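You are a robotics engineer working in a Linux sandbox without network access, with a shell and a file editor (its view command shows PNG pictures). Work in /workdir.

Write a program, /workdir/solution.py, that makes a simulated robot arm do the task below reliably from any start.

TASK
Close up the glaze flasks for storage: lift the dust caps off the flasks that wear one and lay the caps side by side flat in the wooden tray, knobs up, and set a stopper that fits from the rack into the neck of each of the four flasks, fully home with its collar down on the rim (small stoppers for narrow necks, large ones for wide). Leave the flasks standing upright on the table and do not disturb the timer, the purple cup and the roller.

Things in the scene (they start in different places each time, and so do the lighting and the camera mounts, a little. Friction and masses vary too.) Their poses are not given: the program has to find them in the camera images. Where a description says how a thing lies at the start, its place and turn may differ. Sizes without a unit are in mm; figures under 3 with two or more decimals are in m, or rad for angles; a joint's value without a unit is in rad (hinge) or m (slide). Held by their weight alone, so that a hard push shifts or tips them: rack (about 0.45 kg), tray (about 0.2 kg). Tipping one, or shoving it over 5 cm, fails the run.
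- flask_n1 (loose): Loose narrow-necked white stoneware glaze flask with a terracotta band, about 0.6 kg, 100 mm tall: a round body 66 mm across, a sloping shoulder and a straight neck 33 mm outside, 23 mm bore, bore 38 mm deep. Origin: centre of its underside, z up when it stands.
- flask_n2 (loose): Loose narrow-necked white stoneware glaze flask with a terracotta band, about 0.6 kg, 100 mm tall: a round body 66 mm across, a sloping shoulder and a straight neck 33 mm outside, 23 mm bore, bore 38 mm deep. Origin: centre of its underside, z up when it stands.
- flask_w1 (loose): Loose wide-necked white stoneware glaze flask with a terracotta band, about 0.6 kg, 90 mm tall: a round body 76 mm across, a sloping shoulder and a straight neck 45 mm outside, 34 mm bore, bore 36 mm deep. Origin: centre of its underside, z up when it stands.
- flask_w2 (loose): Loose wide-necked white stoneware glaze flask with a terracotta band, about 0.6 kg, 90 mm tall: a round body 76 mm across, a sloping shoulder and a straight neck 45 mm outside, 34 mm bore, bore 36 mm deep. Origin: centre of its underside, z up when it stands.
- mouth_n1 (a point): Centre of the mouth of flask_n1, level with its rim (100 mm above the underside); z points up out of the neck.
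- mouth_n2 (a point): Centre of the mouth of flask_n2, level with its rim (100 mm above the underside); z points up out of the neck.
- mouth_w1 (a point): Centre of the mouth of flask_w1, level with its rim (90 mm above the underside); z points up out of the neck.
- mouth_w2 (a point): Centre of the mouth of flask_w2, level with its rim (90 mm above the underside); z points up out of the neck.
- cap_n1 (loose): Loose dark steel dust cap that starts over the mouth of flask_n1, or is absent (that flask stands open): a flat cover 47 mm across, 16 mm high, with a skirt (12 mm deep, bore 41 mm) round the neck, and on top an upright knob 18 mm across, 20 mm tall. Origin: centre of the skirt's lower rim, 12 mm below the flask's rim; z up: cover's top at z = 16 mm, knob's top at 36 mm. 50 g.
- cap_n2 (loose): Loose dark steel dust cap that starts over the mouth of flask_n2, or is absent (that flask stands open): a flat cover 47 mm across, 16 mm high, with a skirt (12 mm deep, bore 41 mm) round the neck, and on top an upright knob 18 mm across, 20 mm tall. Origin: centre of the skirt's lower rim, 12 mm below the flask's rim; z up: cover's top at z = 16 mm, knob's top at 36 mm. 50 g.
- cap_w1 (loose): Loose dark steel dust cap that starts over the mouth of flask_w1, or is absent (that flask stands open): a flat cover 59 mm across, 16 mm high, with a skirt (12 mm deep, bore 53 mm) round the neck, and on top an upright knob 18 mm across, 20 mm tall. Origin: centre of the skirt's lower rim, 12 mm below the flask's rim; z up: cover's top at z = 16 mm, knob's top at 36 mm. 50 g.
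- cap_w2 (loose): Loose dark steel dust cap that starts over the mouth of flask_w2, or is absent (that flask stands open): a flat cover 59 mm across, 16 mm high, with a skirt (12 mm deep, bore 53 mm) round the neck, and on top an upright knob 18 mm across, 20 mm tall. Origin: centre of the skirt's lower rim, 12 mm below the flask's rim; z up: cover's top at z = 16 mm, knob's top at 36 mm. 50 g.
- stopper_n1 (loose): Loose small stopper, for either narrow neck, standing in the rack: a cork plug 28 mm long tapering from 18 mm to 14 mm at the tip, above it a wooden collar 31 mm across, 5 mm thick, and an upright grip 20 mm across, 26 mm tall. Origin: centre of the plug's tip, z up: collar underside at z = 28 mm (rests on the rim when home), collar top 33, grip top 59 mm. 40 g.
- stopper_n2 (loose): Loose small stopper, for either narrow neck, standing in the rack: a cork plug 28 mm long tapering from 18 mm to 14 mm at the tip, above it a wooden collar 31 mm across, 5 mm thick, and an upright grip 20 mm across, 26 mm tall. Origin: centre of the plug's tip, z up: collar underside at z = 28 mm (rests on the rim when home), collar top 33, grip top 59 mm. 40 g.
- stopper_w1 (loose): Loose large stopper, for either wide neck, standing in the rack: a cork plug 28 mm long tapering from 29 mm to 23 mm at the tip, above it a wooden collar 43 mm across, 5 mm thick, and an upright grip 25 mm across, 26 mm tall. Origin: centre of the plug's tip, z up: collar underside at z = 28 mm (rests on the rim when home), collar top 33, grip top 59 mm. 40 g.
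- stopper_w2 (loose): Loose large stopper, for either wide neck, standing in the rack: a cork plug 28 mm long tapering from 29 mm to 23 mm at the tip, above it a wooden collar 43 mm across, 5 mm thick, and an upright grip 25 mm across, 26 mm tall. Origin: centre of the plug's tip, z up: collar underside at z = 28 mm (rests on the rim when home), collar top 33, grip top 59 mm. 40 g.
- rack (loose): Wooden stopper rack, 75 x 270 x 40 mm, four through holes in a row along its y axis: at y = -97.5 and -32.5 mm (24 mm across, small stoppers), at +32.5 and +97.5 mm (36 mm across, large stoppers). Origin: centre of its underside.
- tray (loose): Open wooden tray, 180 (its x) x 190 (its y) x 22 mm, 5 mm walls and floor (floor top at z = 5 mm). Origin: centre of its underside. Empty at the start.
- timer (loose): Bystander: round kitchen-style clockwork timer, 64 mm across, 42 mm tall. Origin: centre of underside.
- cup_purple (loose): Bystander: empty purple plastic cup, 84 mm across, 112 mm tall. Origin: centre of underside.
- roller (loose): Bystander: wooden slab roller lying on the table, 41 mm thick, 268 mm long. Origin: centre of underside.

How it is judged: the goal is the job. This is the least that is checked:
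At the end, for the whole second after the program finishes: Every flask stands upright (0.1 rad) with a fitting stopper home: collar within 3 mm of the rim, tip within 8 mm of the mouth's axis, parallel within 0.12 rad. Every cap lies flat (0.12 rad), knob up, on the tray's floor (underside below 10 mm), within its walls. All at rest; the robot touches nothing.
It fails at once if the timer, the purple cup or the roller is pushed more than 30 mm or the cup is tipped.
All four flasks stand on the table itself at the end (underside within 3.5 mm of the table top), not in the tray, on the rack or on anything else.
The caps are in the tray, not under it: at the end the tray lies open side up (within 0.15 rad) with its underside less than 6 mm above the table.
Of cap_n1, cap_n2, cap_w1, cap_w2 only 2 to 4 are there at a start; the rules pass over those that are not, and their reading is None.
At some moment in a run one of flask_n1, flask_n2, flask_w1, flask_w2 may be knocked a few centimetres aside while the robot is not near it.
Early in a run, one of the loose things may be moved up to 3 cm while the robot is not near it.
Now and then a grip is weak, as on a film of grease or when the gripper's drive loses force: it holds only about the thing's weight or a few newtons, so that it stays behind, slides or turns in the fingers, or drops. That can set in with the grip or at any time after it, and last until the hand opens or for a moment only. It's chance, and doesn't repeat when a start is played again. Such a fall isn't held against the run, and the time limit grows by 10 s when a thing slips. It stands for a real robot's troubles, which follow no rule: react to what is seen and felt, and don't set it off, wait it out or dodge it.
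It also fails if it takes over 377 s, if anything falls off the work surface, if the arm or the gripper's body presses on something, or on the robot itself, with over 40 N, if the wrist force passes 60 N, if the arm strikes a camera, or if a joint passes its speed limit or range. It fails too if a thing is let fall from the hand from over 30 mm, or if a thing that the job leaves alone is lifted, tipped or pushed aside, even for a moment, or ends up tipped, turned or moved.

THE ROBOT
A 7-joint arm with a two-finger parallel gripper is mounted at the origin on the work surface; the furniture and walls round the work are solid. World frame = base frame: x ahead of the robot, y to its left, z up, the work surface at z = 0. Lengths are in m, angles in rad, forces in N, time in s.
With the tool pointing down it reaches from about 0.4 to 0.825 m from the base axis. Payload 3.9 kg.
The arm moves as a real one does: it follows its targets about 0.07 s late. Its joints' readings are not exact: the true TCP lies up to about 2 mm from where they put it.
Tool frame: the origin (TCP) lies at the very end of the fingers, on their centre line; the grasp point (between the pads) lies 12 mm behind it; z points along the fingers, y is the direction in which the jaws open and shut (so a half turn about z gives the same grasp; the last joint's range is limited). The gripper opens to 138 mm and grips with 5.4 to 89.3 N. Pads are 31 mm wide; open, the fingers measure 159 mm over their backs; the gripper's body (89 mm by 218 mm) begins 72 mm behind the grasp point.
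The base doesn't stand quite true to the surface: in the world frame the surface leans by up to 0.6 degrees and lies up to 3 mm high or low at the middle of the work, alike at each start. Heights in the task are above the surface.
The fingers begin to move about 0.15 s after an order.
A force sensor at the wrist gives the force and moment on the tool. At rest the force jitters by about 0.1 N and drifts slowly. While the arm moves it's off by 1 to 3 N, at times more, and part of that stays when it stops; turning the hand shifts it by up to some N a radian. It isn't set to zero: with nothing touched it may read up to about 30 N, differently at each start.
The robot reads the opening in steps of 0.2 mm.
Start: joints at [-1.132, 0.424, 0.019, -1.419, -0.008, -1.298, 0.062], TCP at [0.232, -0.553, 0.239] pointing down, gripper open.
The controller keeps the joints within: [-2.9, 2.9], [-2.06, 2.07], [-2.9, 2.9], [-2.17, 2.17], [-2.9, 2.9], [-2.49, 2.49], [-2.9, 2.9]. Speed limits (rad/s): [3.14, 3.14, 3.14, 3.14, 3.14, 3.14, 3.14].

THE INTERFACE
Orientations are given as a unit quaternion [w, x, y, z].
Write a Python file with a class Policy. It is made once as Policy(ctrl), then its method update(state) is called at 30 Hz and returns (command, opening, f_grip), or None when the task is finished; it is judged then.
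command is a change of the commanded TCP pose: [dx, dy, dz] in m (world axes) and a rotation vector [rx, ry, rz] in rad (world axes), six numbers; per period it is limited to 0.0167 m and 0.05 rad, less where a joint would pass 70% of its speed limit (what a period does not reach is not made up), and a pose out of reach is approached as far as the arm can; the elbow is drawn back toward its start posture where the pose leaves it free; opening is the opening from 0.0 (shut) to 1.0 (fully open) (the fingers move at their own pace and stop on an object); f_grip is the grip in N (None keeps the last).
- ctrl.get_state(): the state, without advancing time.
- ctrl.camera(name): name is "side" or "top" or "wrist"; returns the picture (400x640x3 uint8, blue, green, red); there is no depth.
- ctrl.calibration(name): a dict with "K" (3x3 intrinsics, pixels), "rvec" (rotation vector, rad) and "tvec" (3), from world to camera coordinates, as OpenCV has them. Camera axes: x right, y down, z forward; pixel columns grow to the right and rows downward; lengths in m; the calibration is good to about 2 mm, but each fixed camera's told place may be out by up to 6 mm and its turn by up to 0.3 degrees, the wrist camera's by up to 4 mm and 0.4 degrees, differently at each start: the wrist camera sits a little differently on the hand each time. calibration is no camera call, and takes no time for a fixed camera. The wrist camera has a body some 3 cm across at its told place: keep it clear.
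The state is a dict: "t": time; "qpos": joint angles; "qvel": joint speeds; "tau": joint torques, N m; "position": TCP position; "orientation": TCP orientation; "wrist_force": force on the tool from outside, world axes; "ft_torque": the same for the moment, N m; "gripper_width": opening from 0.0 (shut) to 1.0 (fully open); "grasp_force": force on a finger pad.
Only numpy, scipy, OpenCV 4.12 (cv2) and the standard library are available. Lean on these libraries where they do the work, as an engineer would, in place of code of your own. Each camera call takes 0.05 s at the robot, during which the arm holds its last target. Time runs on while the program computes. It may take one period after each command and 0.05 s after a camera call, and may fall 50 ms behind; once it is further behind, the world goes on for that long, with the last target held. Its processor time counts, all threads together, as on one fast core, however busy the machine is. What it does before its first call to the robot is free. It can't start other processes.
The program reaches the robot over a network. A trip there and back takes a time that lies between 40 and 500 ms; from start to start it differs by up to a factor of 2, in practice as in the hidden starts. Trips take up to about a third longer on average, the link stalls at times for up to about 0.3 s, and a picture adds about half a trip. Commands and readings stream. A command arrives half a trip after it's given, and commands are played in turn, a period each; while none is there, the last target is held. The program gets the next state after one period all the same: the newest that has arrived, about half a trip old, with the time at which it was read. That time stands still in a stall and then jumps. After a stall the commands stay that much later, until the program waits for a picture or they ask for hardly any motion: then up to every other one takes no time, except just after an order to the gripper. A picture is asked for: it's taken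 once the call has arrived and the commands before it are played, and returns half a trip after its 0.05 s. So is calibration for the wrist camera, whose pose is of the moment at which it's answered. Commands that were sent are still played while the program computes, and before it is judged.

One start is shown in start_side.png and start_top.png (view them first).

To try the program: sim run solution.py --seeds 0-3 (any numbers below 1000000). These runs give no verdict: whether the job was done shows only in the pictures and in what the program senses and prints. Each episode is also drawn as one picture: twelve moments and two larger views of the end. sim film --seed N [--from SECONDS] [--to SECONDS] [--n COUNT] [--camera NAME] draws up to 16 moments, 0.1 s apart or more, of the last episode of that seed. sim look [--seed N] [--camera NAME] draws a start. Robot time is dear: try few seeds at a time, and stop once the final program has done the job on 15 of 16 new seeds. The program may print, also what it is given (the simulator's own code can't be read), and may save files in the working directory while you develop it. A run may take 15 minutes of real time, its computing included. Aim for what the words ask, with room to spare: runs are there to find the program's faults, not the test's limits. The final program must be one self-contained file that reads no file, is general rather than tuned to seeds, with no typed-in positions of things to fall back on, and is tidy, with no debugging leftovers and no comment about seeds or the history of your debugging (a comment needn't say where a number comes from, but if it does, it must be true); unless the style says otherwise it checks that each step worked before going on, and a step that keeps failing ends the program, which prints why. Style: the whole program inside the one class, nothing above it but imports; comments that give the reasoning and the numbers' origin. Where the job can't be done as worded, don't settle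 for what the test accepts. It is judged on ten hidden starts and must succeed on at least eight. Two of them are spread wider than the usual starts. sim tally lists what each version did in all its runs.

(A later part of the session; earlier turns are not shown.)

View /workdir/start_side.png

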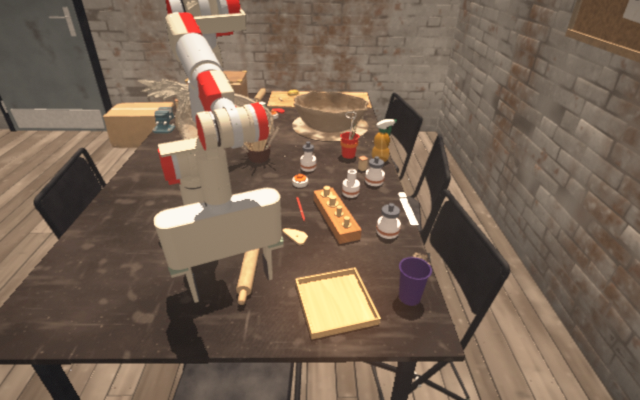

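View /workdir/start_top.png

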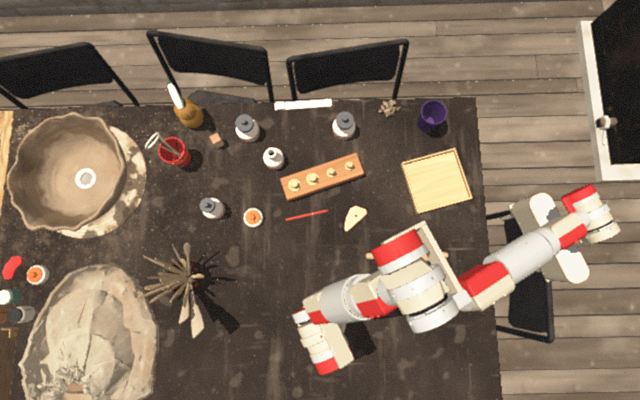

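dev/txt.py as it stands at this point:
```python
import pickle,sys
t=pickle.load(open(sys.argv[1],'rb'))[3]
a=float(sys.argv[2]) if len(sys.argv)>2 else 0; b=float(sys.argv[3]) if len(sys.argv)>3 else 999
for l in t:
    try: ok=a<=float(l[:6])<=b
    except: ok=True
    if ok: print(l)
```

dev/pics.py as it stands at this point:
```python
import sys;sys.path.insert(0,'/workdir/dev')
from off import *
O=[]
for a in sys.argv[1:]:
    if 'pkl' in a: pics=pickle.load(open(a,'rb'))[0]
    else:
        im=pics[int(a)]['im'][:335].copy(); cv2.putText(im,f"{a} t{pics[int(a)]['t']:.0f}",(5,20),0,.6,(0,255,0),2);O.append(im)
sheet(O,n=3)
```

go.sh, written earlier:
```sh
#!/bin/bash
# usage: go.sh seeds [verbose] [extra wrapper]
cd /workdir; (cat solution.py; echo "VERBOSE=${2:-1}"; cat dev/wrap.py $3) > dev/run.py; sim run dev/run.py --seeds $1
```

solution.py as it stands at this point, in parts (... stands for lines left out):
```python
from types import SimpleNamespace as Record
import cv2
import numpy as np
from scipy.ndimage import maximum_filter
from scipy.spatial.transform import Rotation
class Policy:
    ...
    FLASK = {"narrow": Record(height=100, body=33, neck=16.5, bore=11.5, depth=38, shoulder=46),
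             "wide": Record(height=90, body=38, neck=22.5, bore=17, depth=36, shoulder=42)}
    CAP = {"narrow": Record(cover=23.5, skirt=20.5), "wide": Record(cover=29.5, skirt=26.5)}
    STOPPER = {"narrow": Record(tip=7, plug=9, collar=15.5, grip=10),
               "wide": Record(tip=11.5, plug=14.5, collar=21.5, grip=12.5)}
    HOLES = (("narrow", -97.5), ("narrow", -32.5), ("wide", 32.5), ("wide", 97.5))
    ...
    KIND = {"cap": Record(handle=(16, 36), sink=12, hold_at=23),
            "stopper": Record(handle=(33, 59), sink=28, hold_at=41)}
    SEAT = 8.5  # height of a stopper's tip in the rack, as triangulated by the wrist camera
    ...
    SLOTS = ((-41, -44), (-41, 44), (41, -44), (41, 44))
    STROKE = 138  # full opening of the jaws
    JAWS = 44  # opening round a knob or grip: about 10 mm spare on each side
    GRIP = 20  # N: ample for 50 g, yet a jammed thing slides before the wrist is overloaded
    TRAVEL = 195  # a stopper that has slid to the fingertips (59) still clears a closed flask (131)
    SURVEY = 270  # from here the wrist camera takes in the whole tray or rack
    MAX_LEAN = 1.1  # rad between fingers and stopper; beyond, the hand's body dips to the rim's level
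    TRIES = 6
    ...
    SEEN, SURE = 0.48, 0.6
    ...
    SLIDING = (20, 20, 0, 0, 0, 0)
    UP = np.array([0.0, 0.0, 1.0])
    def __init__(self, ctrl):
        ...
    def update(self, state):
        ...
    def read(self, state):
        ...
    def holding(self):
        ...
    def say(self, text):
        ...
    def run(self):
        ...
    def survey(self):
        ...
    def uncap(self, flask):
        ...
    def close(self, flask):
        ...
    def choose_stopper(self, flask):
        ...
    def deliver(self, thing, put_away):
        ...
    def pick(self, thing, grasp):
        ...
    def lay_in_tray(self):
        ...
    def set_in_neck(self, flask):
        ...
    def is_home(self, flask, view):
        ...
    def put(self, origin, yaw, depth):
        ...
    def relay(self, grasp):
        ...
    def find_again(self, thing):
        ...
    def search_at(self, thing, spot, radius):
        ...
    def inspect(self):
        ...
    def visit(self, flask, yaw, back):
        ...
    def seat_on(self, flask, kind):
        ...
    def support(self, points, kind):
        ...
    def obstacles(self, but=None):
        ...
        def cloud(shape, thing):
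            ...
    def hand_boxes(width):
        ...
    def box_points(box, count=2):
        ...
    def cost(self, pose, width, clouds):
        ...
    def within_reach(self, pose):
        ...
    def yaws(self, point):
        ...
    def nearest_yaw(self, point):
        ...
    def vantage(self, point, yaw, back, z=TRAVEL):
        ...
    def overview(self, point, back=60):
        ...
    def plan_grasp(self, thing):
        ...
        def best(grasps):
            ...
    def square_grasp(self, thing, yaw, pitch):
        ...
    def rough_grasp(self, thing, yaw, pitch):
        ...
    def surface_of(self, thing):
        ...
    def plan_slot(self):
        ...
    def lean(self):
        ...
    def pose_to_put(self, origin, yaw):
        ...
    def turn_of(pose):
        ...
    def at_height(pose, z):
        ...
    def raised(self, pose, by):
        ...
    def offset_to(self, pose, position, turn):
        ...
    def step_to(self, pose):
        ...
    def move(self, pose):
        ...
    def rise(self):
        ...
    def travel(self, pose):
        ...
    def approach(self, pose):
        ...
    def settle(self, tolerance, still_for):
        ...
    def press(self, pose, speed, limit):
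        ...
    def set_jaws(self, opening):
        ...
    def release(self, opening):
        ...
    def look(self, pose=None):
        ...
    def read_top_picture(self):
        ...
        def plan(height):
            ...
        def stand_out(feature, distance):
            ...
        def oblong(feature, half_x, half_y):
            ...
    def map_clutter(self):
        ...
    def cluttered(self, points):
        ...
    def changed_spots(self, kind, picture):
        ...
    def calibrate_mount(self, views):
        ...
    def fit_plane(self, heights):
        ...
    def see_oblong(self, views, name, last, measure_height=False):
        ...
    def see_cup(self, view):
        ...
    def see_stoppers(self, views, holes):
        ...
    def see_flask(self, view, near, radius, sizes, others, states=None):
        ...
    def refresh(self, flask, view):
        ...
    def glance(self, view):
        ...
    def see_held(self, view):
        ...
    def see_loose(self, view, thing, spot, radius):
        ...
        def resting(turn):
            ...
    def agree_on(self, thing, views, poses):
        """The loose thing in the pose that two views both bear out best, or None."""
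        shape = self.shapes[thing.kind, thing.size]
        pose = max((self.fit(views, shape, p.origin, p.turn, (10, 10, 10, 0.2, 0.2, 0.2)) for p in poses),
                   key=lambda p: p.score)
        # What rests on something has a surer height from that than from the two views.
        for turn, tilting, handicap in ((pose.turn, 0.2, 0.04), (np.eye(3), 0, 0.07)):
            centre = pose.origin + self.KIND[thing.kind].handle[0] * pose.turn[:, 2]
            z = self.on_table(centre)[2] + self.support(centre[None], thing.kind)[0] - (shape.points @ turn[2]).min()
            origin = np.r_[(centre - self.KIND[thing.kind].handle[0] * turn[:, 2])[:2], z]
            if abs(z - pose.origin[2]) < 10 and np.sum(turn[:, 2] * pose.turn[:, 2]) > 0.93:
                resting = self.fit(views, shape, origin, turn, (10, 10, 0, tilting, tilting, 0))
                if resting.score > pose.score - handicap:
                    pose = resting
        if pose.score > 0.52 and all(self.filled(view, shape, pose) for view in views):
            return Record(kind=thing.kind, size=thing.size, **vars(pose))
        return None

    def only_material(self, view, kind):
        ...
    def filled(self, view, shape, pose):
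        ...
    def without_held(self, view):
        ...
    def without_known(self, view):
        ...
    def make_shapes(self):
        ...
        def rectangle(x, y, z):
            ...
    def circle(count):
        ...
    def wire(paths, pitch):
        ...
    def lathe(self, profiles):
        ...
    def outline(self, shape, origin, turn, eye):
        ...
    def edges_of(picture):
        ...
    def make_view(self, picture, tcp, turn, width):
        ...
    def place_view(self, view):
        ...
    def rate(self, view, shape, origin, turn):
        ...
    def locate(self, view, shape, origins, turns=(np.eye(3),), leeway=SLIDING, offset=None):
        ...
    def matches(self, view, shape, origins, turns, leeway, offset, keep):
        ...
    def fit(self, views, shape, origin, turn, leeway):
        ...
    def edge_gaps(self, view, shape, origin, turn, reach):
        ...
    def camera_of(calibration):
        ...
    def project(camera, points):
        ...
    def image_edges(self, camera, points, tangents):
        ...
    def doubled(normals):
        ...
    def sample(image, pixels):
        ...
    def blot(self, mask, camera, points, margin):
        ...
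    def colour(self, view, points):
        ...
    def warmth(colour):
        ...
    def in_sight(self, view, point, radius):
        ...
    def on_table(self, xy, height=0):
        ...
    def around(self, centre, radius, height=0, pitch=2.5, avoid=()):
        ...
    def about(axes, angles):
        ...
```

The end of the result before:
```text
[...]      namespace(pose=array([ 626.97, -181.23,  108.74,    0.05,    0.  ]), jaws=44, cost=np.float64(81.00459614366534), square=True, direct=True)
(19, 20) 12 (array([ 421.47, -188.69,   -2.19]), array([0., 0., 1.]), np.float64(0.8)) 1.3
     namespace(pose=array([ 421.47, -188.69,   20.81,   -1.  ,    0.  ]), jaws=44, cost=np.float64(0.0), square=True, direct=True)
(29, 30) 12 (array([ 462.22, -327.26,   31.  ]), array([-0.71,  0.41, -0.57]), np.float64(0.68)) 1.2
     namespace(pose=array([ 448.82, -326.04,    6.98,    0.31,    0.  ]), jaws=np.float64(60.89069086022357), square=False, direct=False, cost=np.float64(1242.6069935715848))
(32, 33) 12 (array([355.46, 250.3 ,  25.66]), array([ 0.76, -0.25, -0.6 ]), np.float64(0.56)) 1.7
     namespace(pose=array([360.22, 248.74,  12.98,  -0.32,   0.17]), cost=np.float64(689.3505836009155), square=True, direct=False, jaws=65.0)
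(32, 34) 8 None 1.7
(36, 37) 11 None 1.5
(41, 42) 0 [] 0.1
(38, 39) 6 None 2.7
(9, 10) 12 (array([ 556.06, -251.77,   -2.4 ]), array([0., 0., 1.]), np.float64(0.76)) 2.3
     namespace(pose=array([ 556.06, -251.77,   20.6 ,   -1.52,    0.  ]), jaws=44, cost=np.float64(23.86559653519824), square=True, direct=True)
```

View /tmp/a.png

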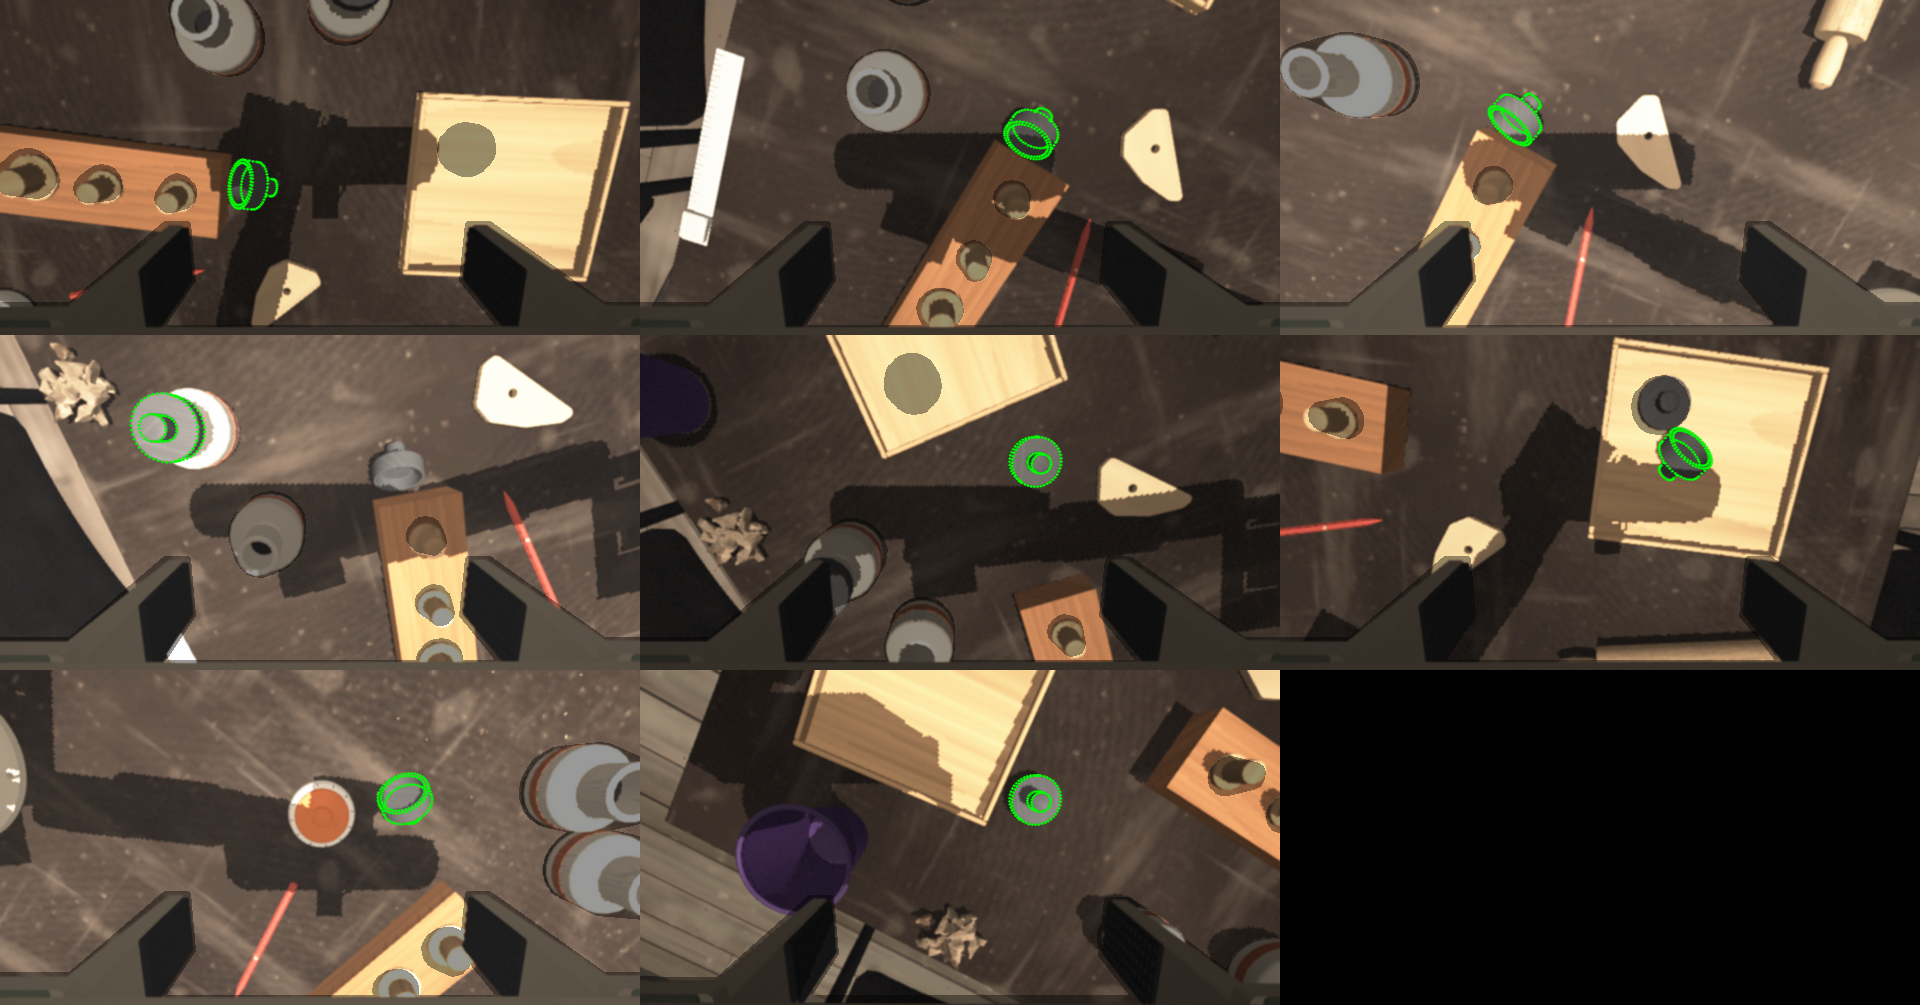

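```bash
cd /workdir; sed -i 's/if pose.score > 0.52 and all/if pose.score > 0.45 and all/' solution.py; echo "DROP=dict(cap=(),stopper=(0,2))" > dev/d1.py;  dev/go.sh 4-5 1 "dev/drop.py dev/d1.py"
```

```text
seed 4: ran (295.12 s, 16.32 s of it while the program computed)
  peaks (forces smoothed over 0.04 s; joint_speed as a share of its limit): {'wrist_N': 40.86, 'joint_speed': 0.46}
  printed:
    data/r_21814460.pkl
      26.7 [4] flasks: wide open, narrow capped, narrow open, wide capped
      49.5 [9] a narrow cap is in its place
      77.0 [14] a wide cap is in its place
      89.8 [16] INJECT drop at [412. 244. 195.   1.   0.]
      94.0 [18] the wide stopper is not yet in its place: looking for it
     101.0 [20] found it, tilted by 103 degrees
     121.3 [20] the wide stopper is not yet in its place: looking for it
     129.2 [22] found it, tilted by 71 degrees
     162.6 [26] a wide stopper is in its place
     189.0 [31] a wide stopper is in its place
     200.3 [33] INJECT drop at [470. -17. 195.  -0.   0.]
     204.9 [35] the narrow stopper is not yet in its place: looking for it
     210.9 [37] found it, tilted by 104 degrees
     219.2 [37] the hand met something on the way down
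     219.2 [37] the narrow stopper is not yet in its place: looking for it
     227.7 [39] found it, tilted by 104 degrees
     235.7 [39] the hand met something on the way down
     235.7 [39] the narrow stopper is not yet in its place: looking for it
     243.9 [41] found it, tilted by 105 degrees
     251.5 [41] the hand met something on the way down
     251.5 [41] the narrow stopper is not yet in its place: looking for it
     259.9 [43] found it, tilted by 105 degrees
     268.2 [43] the hand met something on the way down
     268.2 [43] the narrow stopper is not yet in its place: looking for it
     277.3 [45] found it, tilted by 105 degrees
     284.7 [45] the hand met something on the way down
     284.7 [45] the narrow stopper is not yet in its place: looking for it
     293.2 [47] found it, tilted by 104 degrees
     293.2 [47] giving up: a narrow stopper was not placed in 6 tries
seed 5: ran (237.55 s, 10.91 s of it while the program computed)
  peaks (forces smoothed over 0.04 s; joint_speed as a share of its limit): {'wrist_N': 11.32, 'joint_speed': 0.54}
  printed:
    data/r_21815035.pkl
      21.4 [4] flasks: narrow open, wide capped, wide capped, narrow open
      44.5 [9] a wide cap is in its place
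      64.2 [14] a wide cap is in its place
      77.2 [17] INJECT drop at [561. 230. 190.  -1.  -0.]
      82.0 [19] a wide stopper is in its place
      95.5 [22] a wide flask has been moved
     107.3 [25] a wide stopper is in its place
     117.4 [27] INJECT drop at [503. 127. 195.   1.   0.]
     120.7 [29] the narrow stopper is not yet in its place: looking for it
     126.0 [31] found it, tilted by 106 degrees
     146.1 [31] the narrow stopper is not yet in its place: looking for it
     151.7 [33] found it, tilted by 104 degrees
     162.5 [33] the narrow stopper is not yet in its place: looking for it
     167.7 [35] found it, tilted by 102 degrees
     186.2 [35] the narrow stopper is not yet in its place: looking for it
     191.6 [37] found it, tilted by 105 degrees
     208.3 [37] the narrow stopper is not yet in its place: looking for it
     213.9 [39] found it, tilted by 104 degrees
     230.0 [39] the narrow stopper is not yet in its place: looking for it
     235.7 [41] found it, tilted by 104 degrees
     235.7 [41] giving up: a narrow stopper was not placed in 6 tries
seed 4 drawn, picture: /workdir/pics/film_13_4.png
seed 5 drawn, picture: /workdir/pics/film_13_5.png
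2 run
```

```bash
cd /workdir; mv data/r_21814460.pkl data/c4.pkl; mv data/r_21815035.pkl data/c5.pkl; python3 dev/txt.py data/c4.pkl 94 245 | grep -v "flask r"; echo; python3 dev/txt.py data/c5.pkl 117 | grep -v "flask r";  python3 dev/pics.py data/c4.pkl 19 21 23 24 25 36 38 data/c5.pkl 30 32 34 36 38
python3 - <<'E'
import pickle,numpy as np
np.set_printoptions(precision=1,suppress=True,linewidth=170)
log=pickle.load(open('data/c4.pkl','rb'))[1]
print(log[(log[:,0]>214)&(log[:,0]<220.5)][::6][:,[0,1,2,3,10,11,12,4,5,6,7]])
E
```

View /tmp/a.png

```text
  94.0 [18]    . is_home [342.6 295.9  59.1] d [-2.1  5.3] ax [0. 0. 1.] 0.46
  94.0 [18] the wide stopper is not yet in its place: looking for it
  97.0 [19]    . loose [437. 246.  26.] [-0.82  0.53 -0.23] 0.73; [438. 244.  18.] [-0.81  0.54 -0.21] 0.70
 101.0 [20]    . loose [389. 276.   8.] [ 0.8  -0.51  0.31] 0.68; [437. 245.  26.] [-0.82  0.53 -0.21] 0.65
 101.0 [20]    . agree (array([436.9, 245.4,  25. ]), array([-0.81,  0.54, -0.23]), 0.69)
 101.0 [20] found it, tilted by 103 degrees
 101.0 [20]    . pick stopper at [436.9 245.4  25. ] ax [-0.81  0.54 -0.23] grasp [409.95, 263.22, 7.78, 2.62, -0.45] jaws 56 cost 1152 sq False direct False
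 121.3 [20] the wide stopper is not yet in its place: looking for it
 125.1 [21]    . loose [509. 358.   8.] [ 0.47 -0.82  0.33] 0.68; [509. 358.   6.] [ 0.44 -0.77  0.46] 0.61
 129.2 [22]    . loose [510. 357.   6.] [ 0.4  -0.77  0.49] 0.68; [510. 357.   5.] [ 0.4  -0.77  0.5 ] 0.68
 129.2 [22]    . agree (array([508.5, 357.9,   7.4]), array([ 0.47, -0.82,  0.32]), 0.69)
 129.2 [22] found it, tilted by 71 degrees
 129.2 [22]    . pick stopper at [508.5 357.9   7.4] ax [ 0.47 -0.82  0.32] grasp [532.24, 316.66, 12.84, 2.09, -0.52] jaws 44 cost 139 sq True direct True
 141.2 [23]    . held [39.4 -0.1 28.5] lean -0.72 0.69 w 24.5
 150.4 [25]    . held [37.7 -0.2 32.3] lean -0.68 0.60 w 24.5
 156.9 [25]    . press v8 hit True above goal 1.5 xy [ 0.4 -0.2]
 162.6 [26]    . is_home [344.6 289.2  59.1] d [ 0.1 -0.4] ax [0. 0. 1.] 0.70
 162.6 [26] a wide stopper is in its place
 167.6 [27]    . choose_stopper [473.1 123.1   5.7] d [-3.2  0.2] ax [0. 0. 1.] 0.72
 167.6 [27]    . pick stopper at [473.1 123.1   5.7] ax [0. 0. 1.] grasp [473.13, 123.12, 46.73, -0.0, 0.0] jaws 44 cost 10 sq True direct True
 174.9 [28]    . held [-1.1  0.1 41. ] lean -0.00 0.77 w 25.0
 179.9 [30]    . held [-0.7  0.1 41. ] lean -0.00 0.74 w 25.0
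 185.1 [30]    . press v8 hit False above goal 0.4 xy [ 0.1 -0. ]
 189.0 [31]    . is_home [676.7 -81.7  59.4] d [ 0.7 -0.1] ax [0. 0. 1.] 0.76
 189.0 [31] a wide stopper is in its place
 191.8 [32]    . choose_stopper [455.3  -7.2   5.9] d [-1.5 -0.1] ax [0. 0. 1.] 0.73
 191.8 [32]    . pick stopper at [455.3  -7.2   5.9] ax [0. 0. 1.] grasp [455.31, -7.15, 46.86, -0.0, 0.0] jaws 44 cost 128 sq True direct True
 200.0 [33]    . held [-0.1 -0.  41. ] lean -0.00 0.80 w 19.6
 200.3 [33] INJECT drop at [470. -17. 195.  -0.   0.]
 204.9 [35]    . is_home [571.1 -85.9  69.4] d [7.3 0.6] ax [0. 0. 1.] 0.83
 204.9 [35] the narrow stopper is not yet in its place: looking for it
 207.5 [36]    . loose [507. -56.  35.] [ 0.08 -0.86 -0.51] 0.57; [ 508. -104.   -1.] [0.2  0.13 0.97] 0.45
 210.9 [37]    . loose [504. -53.  12.] [ 0.17 -0.97 -0.2 ] 0.71; [504. -53.  12.] [ 0.17 -0.97 -0.2 ] 0.71
 210.9 [37]    . agree (array([503.6, -51.5,  20.9]), array([ 0.16, -0.96, -0.25]), 0.66)
 210.9 [37] found it, tilted by 104 degrees
 210.9 [37]    . pick stopper at [503.6 -51.5  20.9] ax [ 0.16 -0.96 -0.25] grasp [511.55, -100.38, 5.64, -1.41, 0.35] jaws 44 cost 2597 sq True direct False
 219.2 [37]    . press v15 hit True above goal 48.3 xy [0.2 0.1]
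 219.2 [37] the hand met something on the way down
 219.2 [37] the narrow stopper is not yet in its place: looking for it
 224.2 [38]    . loose [506. -52.  22.] [ 0.16 -0.95 -0.27] 0.72; [506. -52.  12.] [ 0.17 -0.98 -0.14] 0.67
 227.7 [39]    . loose [506. -52.  22.] [ 0.14 -0.95 -0.26] 0.69; [509. -55.  35.] [ 0.09 -0.88 -0.47] 0.58
 227.7 [39]    . agree (array([505.9, -51.6,  22.3]), array([ 0.16, -0.96, -0.25]), 0.68)
 227.7 [39] found it, tilted by 104 degrees
 227.7 [39]    . pick stopper at [505.9 -51.6  22.3] ax [ 0.16 -0.96 -0.25] grasp [513.91, -100.47, 6.92, -1.41, 0.35] jaws 44 cost 2494 sq True direct False
 235.7 [39]    . press v15 hit True above goal 48.5 xy [ 0.1 -0.1]
 235.7 [39] the hand met something on the way down
 235.7 [39] the narrow stopper is not yet in its place: looking for it
 240.5 [40]    . loose [506. -52.  22.] [ 0.16 -0.95 -0.27] 0.70; [506. -52.  12.] [ 0.17 -0.98 -0.13] 0.64
 243.9 [41]    . loose [506. -52.  22.] [ 0.15 -0.95 -0.27] 0.68; [509. -55.  35.] [ 0.09 -0.87 -0.48] 0.57
 243.9 [41]    . agree (array([505.7, -51.7,  21.9]), array([ 0.16, -0.95, -0.25]), 0.68)
 243.9 [41] found it, tilted by 105 degrees
 243.9 [41]    . pick stopper at [505.7 -51.7  21.9] ax [ 0.16 -0.95 -0.25] grasp [513.61, -100.5, 6.28, -1.41, 0.35] jaws 44 cost 2525 sq True direct False

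 117.4 [27] INJECT drop at [503. 127. 195.   1.   0.]
 120.7 [29]    . is_home [424.6 385.3  68. ] d [5.6 4.2] ax [0. 0. 1.] 0.81
 120.7 [29] the narrow stopper is not yet in its place: looking for it
 123.0 [30]    . loose [397. 336.  11.] [ 0.98 -0.06 -0.17] 0.74; [399. 335.  20.] [ 0.98 -0.06 -0.17] 0.72
 126.0 [31]    . loose [400. 336.  11.] [ 0.98 -0.06 -0.21] 0.70; [400. 336.  11.] [ 0.98 -0.06 -0.2 ] 0.69
 126.0 [31]    . agree (array([399.3, 336.6,  19.8]), array([ 0.96, -0.07, -0.27]), 0.68)
 126.0 [31] found it, tilted by 106 degrees
 126.0 [31]    . pick stopper at [399.3 336.6  19.8] ax [ 0.96 -0.07 -0.27] grasp [427.89, 335.9, 5.43, 1.83, -0.45] jaws 74 cost 1314 sq False direct False
 146.1 [31] the narrow stopper is not yet in its place: looking for it
 148.6 [32]    . loose [462. -92.  12.] [ 0.85 -0.49 -0.17] 0.69; [462. -92.  21.] [ 0.84 -0.49 -0.24] 0.67
 151.7 [33]    . loose [461. -92.  21.] [ 0.84 -0.48 -0.25] 0.68; [461. -92.  21.] [ 0.84 -0.48 -0.26] 0.68
 151.7 [33]    . agree (array([461.7, -91.9,  20.1]), array([ 0.84, -0.49, -0.25]), 0.68)
 151.7 [33] found it, tilted by 104 degrees
 151.7 [33]    . pick stopper at [461.7 -91.9  20.1] ax [ 0.84 -0.49 -0.25] grasp [504.61, -116.75, 4.83, -0.52, 0.35] jaws 44 cost 932 sq True direct False
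 162.5 [33] the narrow stopper is not yet in its place: looking for it
 165.2 [34]    . loose [472. -97.  12.] [ 0.85 -0.52 -0.1 ] 0.62; [472. -97.  21.] [ 0.8  -0.5  -0.33] 0.62
 167.7 [35]    . loose [472. -98.  12.] [ 0.83 -0.52 -0.18] 0.72; [472. -98.  12.] [ 0.83 -0.52 -0.18] 0.72
 167.7 [35]    . agree (array([472.1, -96.5,  17.9]), array([ 0.83, -0.52, -0.2 ]), 0.66)
 167.7 [35] found it, tilted by 102 degrees
 167.7 [35]    . pick stopper at [472.1 -96.5  17.9] ax [ 0.83 -0.52 -0.2 ] grasp [514.59, -123.09, 2.69, -0.56, 0.17] jaws 44 cost 908 sq True direct False
 186.2 [35] the narrow stopper is not yet in its place: looking for it
 188.8 [36]    . loose [497. -81.  21.] [-0.25 -0.92 -0.31] 0.64; [496. -81.  12.] [-0.25 -0.96 -0.11] 0.64
 191.6 [37]    . loose [496. -81.  12.] [-0.25 -0.95 -0.18] 0.75; [498. -81.  21.] [-0.26 -0.93 -0.25] 0.69
 191.6 [37]    . agree (array([496.8, -81.2,  19.9]), array([-0.25, -0.93, -0.26]), 0.65)
 191.6 [37] found it, tilted by 105 degrees
 191.6 [37]    . pick stopper at [496.8 -81.2  19.9] ax [-0.25 -0.93 -0.26] grasp [484.0, -128.82, 3.84, -1.83, 0.35] jaws 44 cost 894 sq True direct False
 208.3 [37] the narrow stopper is not yet in its place: looking for it
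 210.9 [38]    . loose [496. -82.  21.] [-0.23 -0.92 -0.31] 0.62; [496. -81.  12.] [-0.24 -0.96 -0.12] 0.60
 213.9 [39]    . loose [495. -82.  12.] [-0.24 -0.95 -0.18] 0.73; [497. -82.  21.] [-0.25 -0.94 -0.25] 0.67
 213.9 [39]    . agree (array([496. , -81.8,  19.3]), array([-0.24, -0.94, -0.24]), 0.64)
 213.9 [39] found it, tilted by 104 degrees
 213.9 [39]    . pick stopper at [496.  -81.8  19.3] ax [-0.24 -0.94 -0.24] grasp [483.76, -129.94, 4.43, -1.82, 0.35] jaws 44 cost 901 sq True direct False
 230.0 [39] the narrow stopper is not yet in its place: looking for it
 232.6 [40]    . loose [496. -82.  21.] [-0.24 -0.94 -0.24] 0.62; [496. -81.  12.] [-0.23 -0.96 -0.12] 0.61
 235.7 [41]    . loose [495. -82.  12.] [-0.24 -0.95 -0.18] 0.73; [497. -82.  21.] [-0.25 -0.94 -0.25] 0.67
 235.7 [41]    . agree (array([496.1, -81.6,  19.2]), array([-0.24, -0.94, -0.24]), 0.64)
 235.7 [41] found it, tilted by 104 degrees
 235.7 [41] giving up: a narrow stopper was not placed in 6 tries
[[ 214.   504.   -94.8  193.9  511.2 -100.   195.   -11.4   -1.    -3.4   44.1]
 [ 214.2  507.  -103.5  194.2  511.6 -100.4  195.   -12.3   -1.5   -3.1   44.1]
 [ 214.4  510.8 -102.   194.7  511.6 -100.4  195.   -12.    -0.7   -3.8   44.1]
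 [ 214.7  512.4  -99.8  194.4  511.6 -100.4  195.   -11.3   -0.3   -3.3   44.1]
 [ 214.9  513.8 -100.6  194.2  511.6 -100.4  195.   -11.7   -0.7   -3.8   44.1]
 [ 215.   513.4 -100.8  195.3  511.6 -100.4  195.   -12.    -1.    -3.9   44.1]
 [ 215.1  512.6 -100.6  195.4  511.6 -100.4  195.   -11.9   -0.9   -3.5   44.1]
 [ 215.4  511.8 -100.5  195.3  511.6 -100.4  188.1  -11.8   -0.7   -3.7   44.1]
 [ 215.6  511.7 -100.5  195.3  511.6 -100.4  157.1  -11.8   -0.9   -3.7   44.1]
 [ 215.8  511.8 -100.5  194.2  511.6 -100.4  113.5  -11.6   -0.    -3.3   44.1]
 [ 216.   512.3 -100.9  176.   511.6 -100.4   82.6  -11.6   -0.7   -2.    44.1]
 [ 216.2  511.8 -101.8  132.7  511.6 -100.4   75.6  -10.3   -0.7   -3.4   44.1]
 [ 216.4  511.6 -101.7   94.3  511.6 -100.4   75.6  -11.1   -0.6   -4.8   44.1]
 [ 216.6  511.7 -101.    78.2  511.6 -100.4   75.6  -11.7   -0.9   -4.4   44.1]
 [ 216.8  512.3 -100.1   76.8  511.6 -100.4   75.6  -11.8   -0.9   -3.7   44.1]
 [ 217.   511.9 -100.2   76.1  511.6 -100.4   74.6  -11.7   -0.8   -3.5   44.1]
 [ 217.2  511.6 -100.3   75.6  511.6 -100.4   71.7  -11.7   -0.8   -3.5   44.1]
 [ 217.4  511.5 -100.3   75.   511.6 -100.4   68.7  -11.5   -0.7   -3.2   44.1]
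 [ 217.6  511.8 -100.5   73.9  511.6 -100.4   65.7  -11.5   -0.6   -3.3   44.1]
 [ 217.9  511.7 -100.4   70.2  511.6 -100.4   62.7  -11.3   -0.5   -3.4   44.1]
 [ 218.1  511.7 -100.5   67.1  511.6 -100.4   59.8  -11.9   -0.8   -3.3   44.1]
 [ 218.2  511.6 -100.5   64.8  511.6 -100.4   56.8  -11.5   -0.6   -3.3   44.1]
 [ 218.4  511.7 -100.4   61.2  511.6 -100.4   53.8  -11.5   -0.9   -3.3   44.1]
 [ 218.7  511.6 -100.4   58.   511.6 -100.4   50.8  -11.8   -0.7   -3.2   44.1]
 [ 218.8  511.6 -100.4   55.3  511.6 -100.4   47.8  -11.9   -0.9   -3.6   44.1]
 [ 219.1  511.7 -100.5   54.1  511.6 -100.4   50.8  -12.9   -1.8    8.5   44.1]
 [ 219.2  511.6 -100.4   53.8  511.6 -100.4   55.4  -12.8   -1.    17.1   44.1]
 [ 219.4  511.7 -100.3   53.6  511.6 -100.4   59.3  -15.2   -2.5   24.    43.8]
 [ 219.6  511.6 -100.3   53.9  511.6 -100.4   65.3  -11.9   -2.    12.4   44.1]
 [ 219.8  511.5 -100.2   54.2  511.6 -100.4   72.7  -11.    -1.9    4.4   44.1]
 [ 220.   508.1  -98.9   57.5  511.6 -100.4   81.3  -11.3   -0.9   -3.6   44.1]
 [ 220.3  509.5  -99.7   68.3  511.6 -100.4   87.2  -11.4   -1.    -4.    44.1]
 [ 220.4  510.9 -100.2   77.3  511.6 -100.4  114.5  -12.3   -0.1   -3.3   44.1]]
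```

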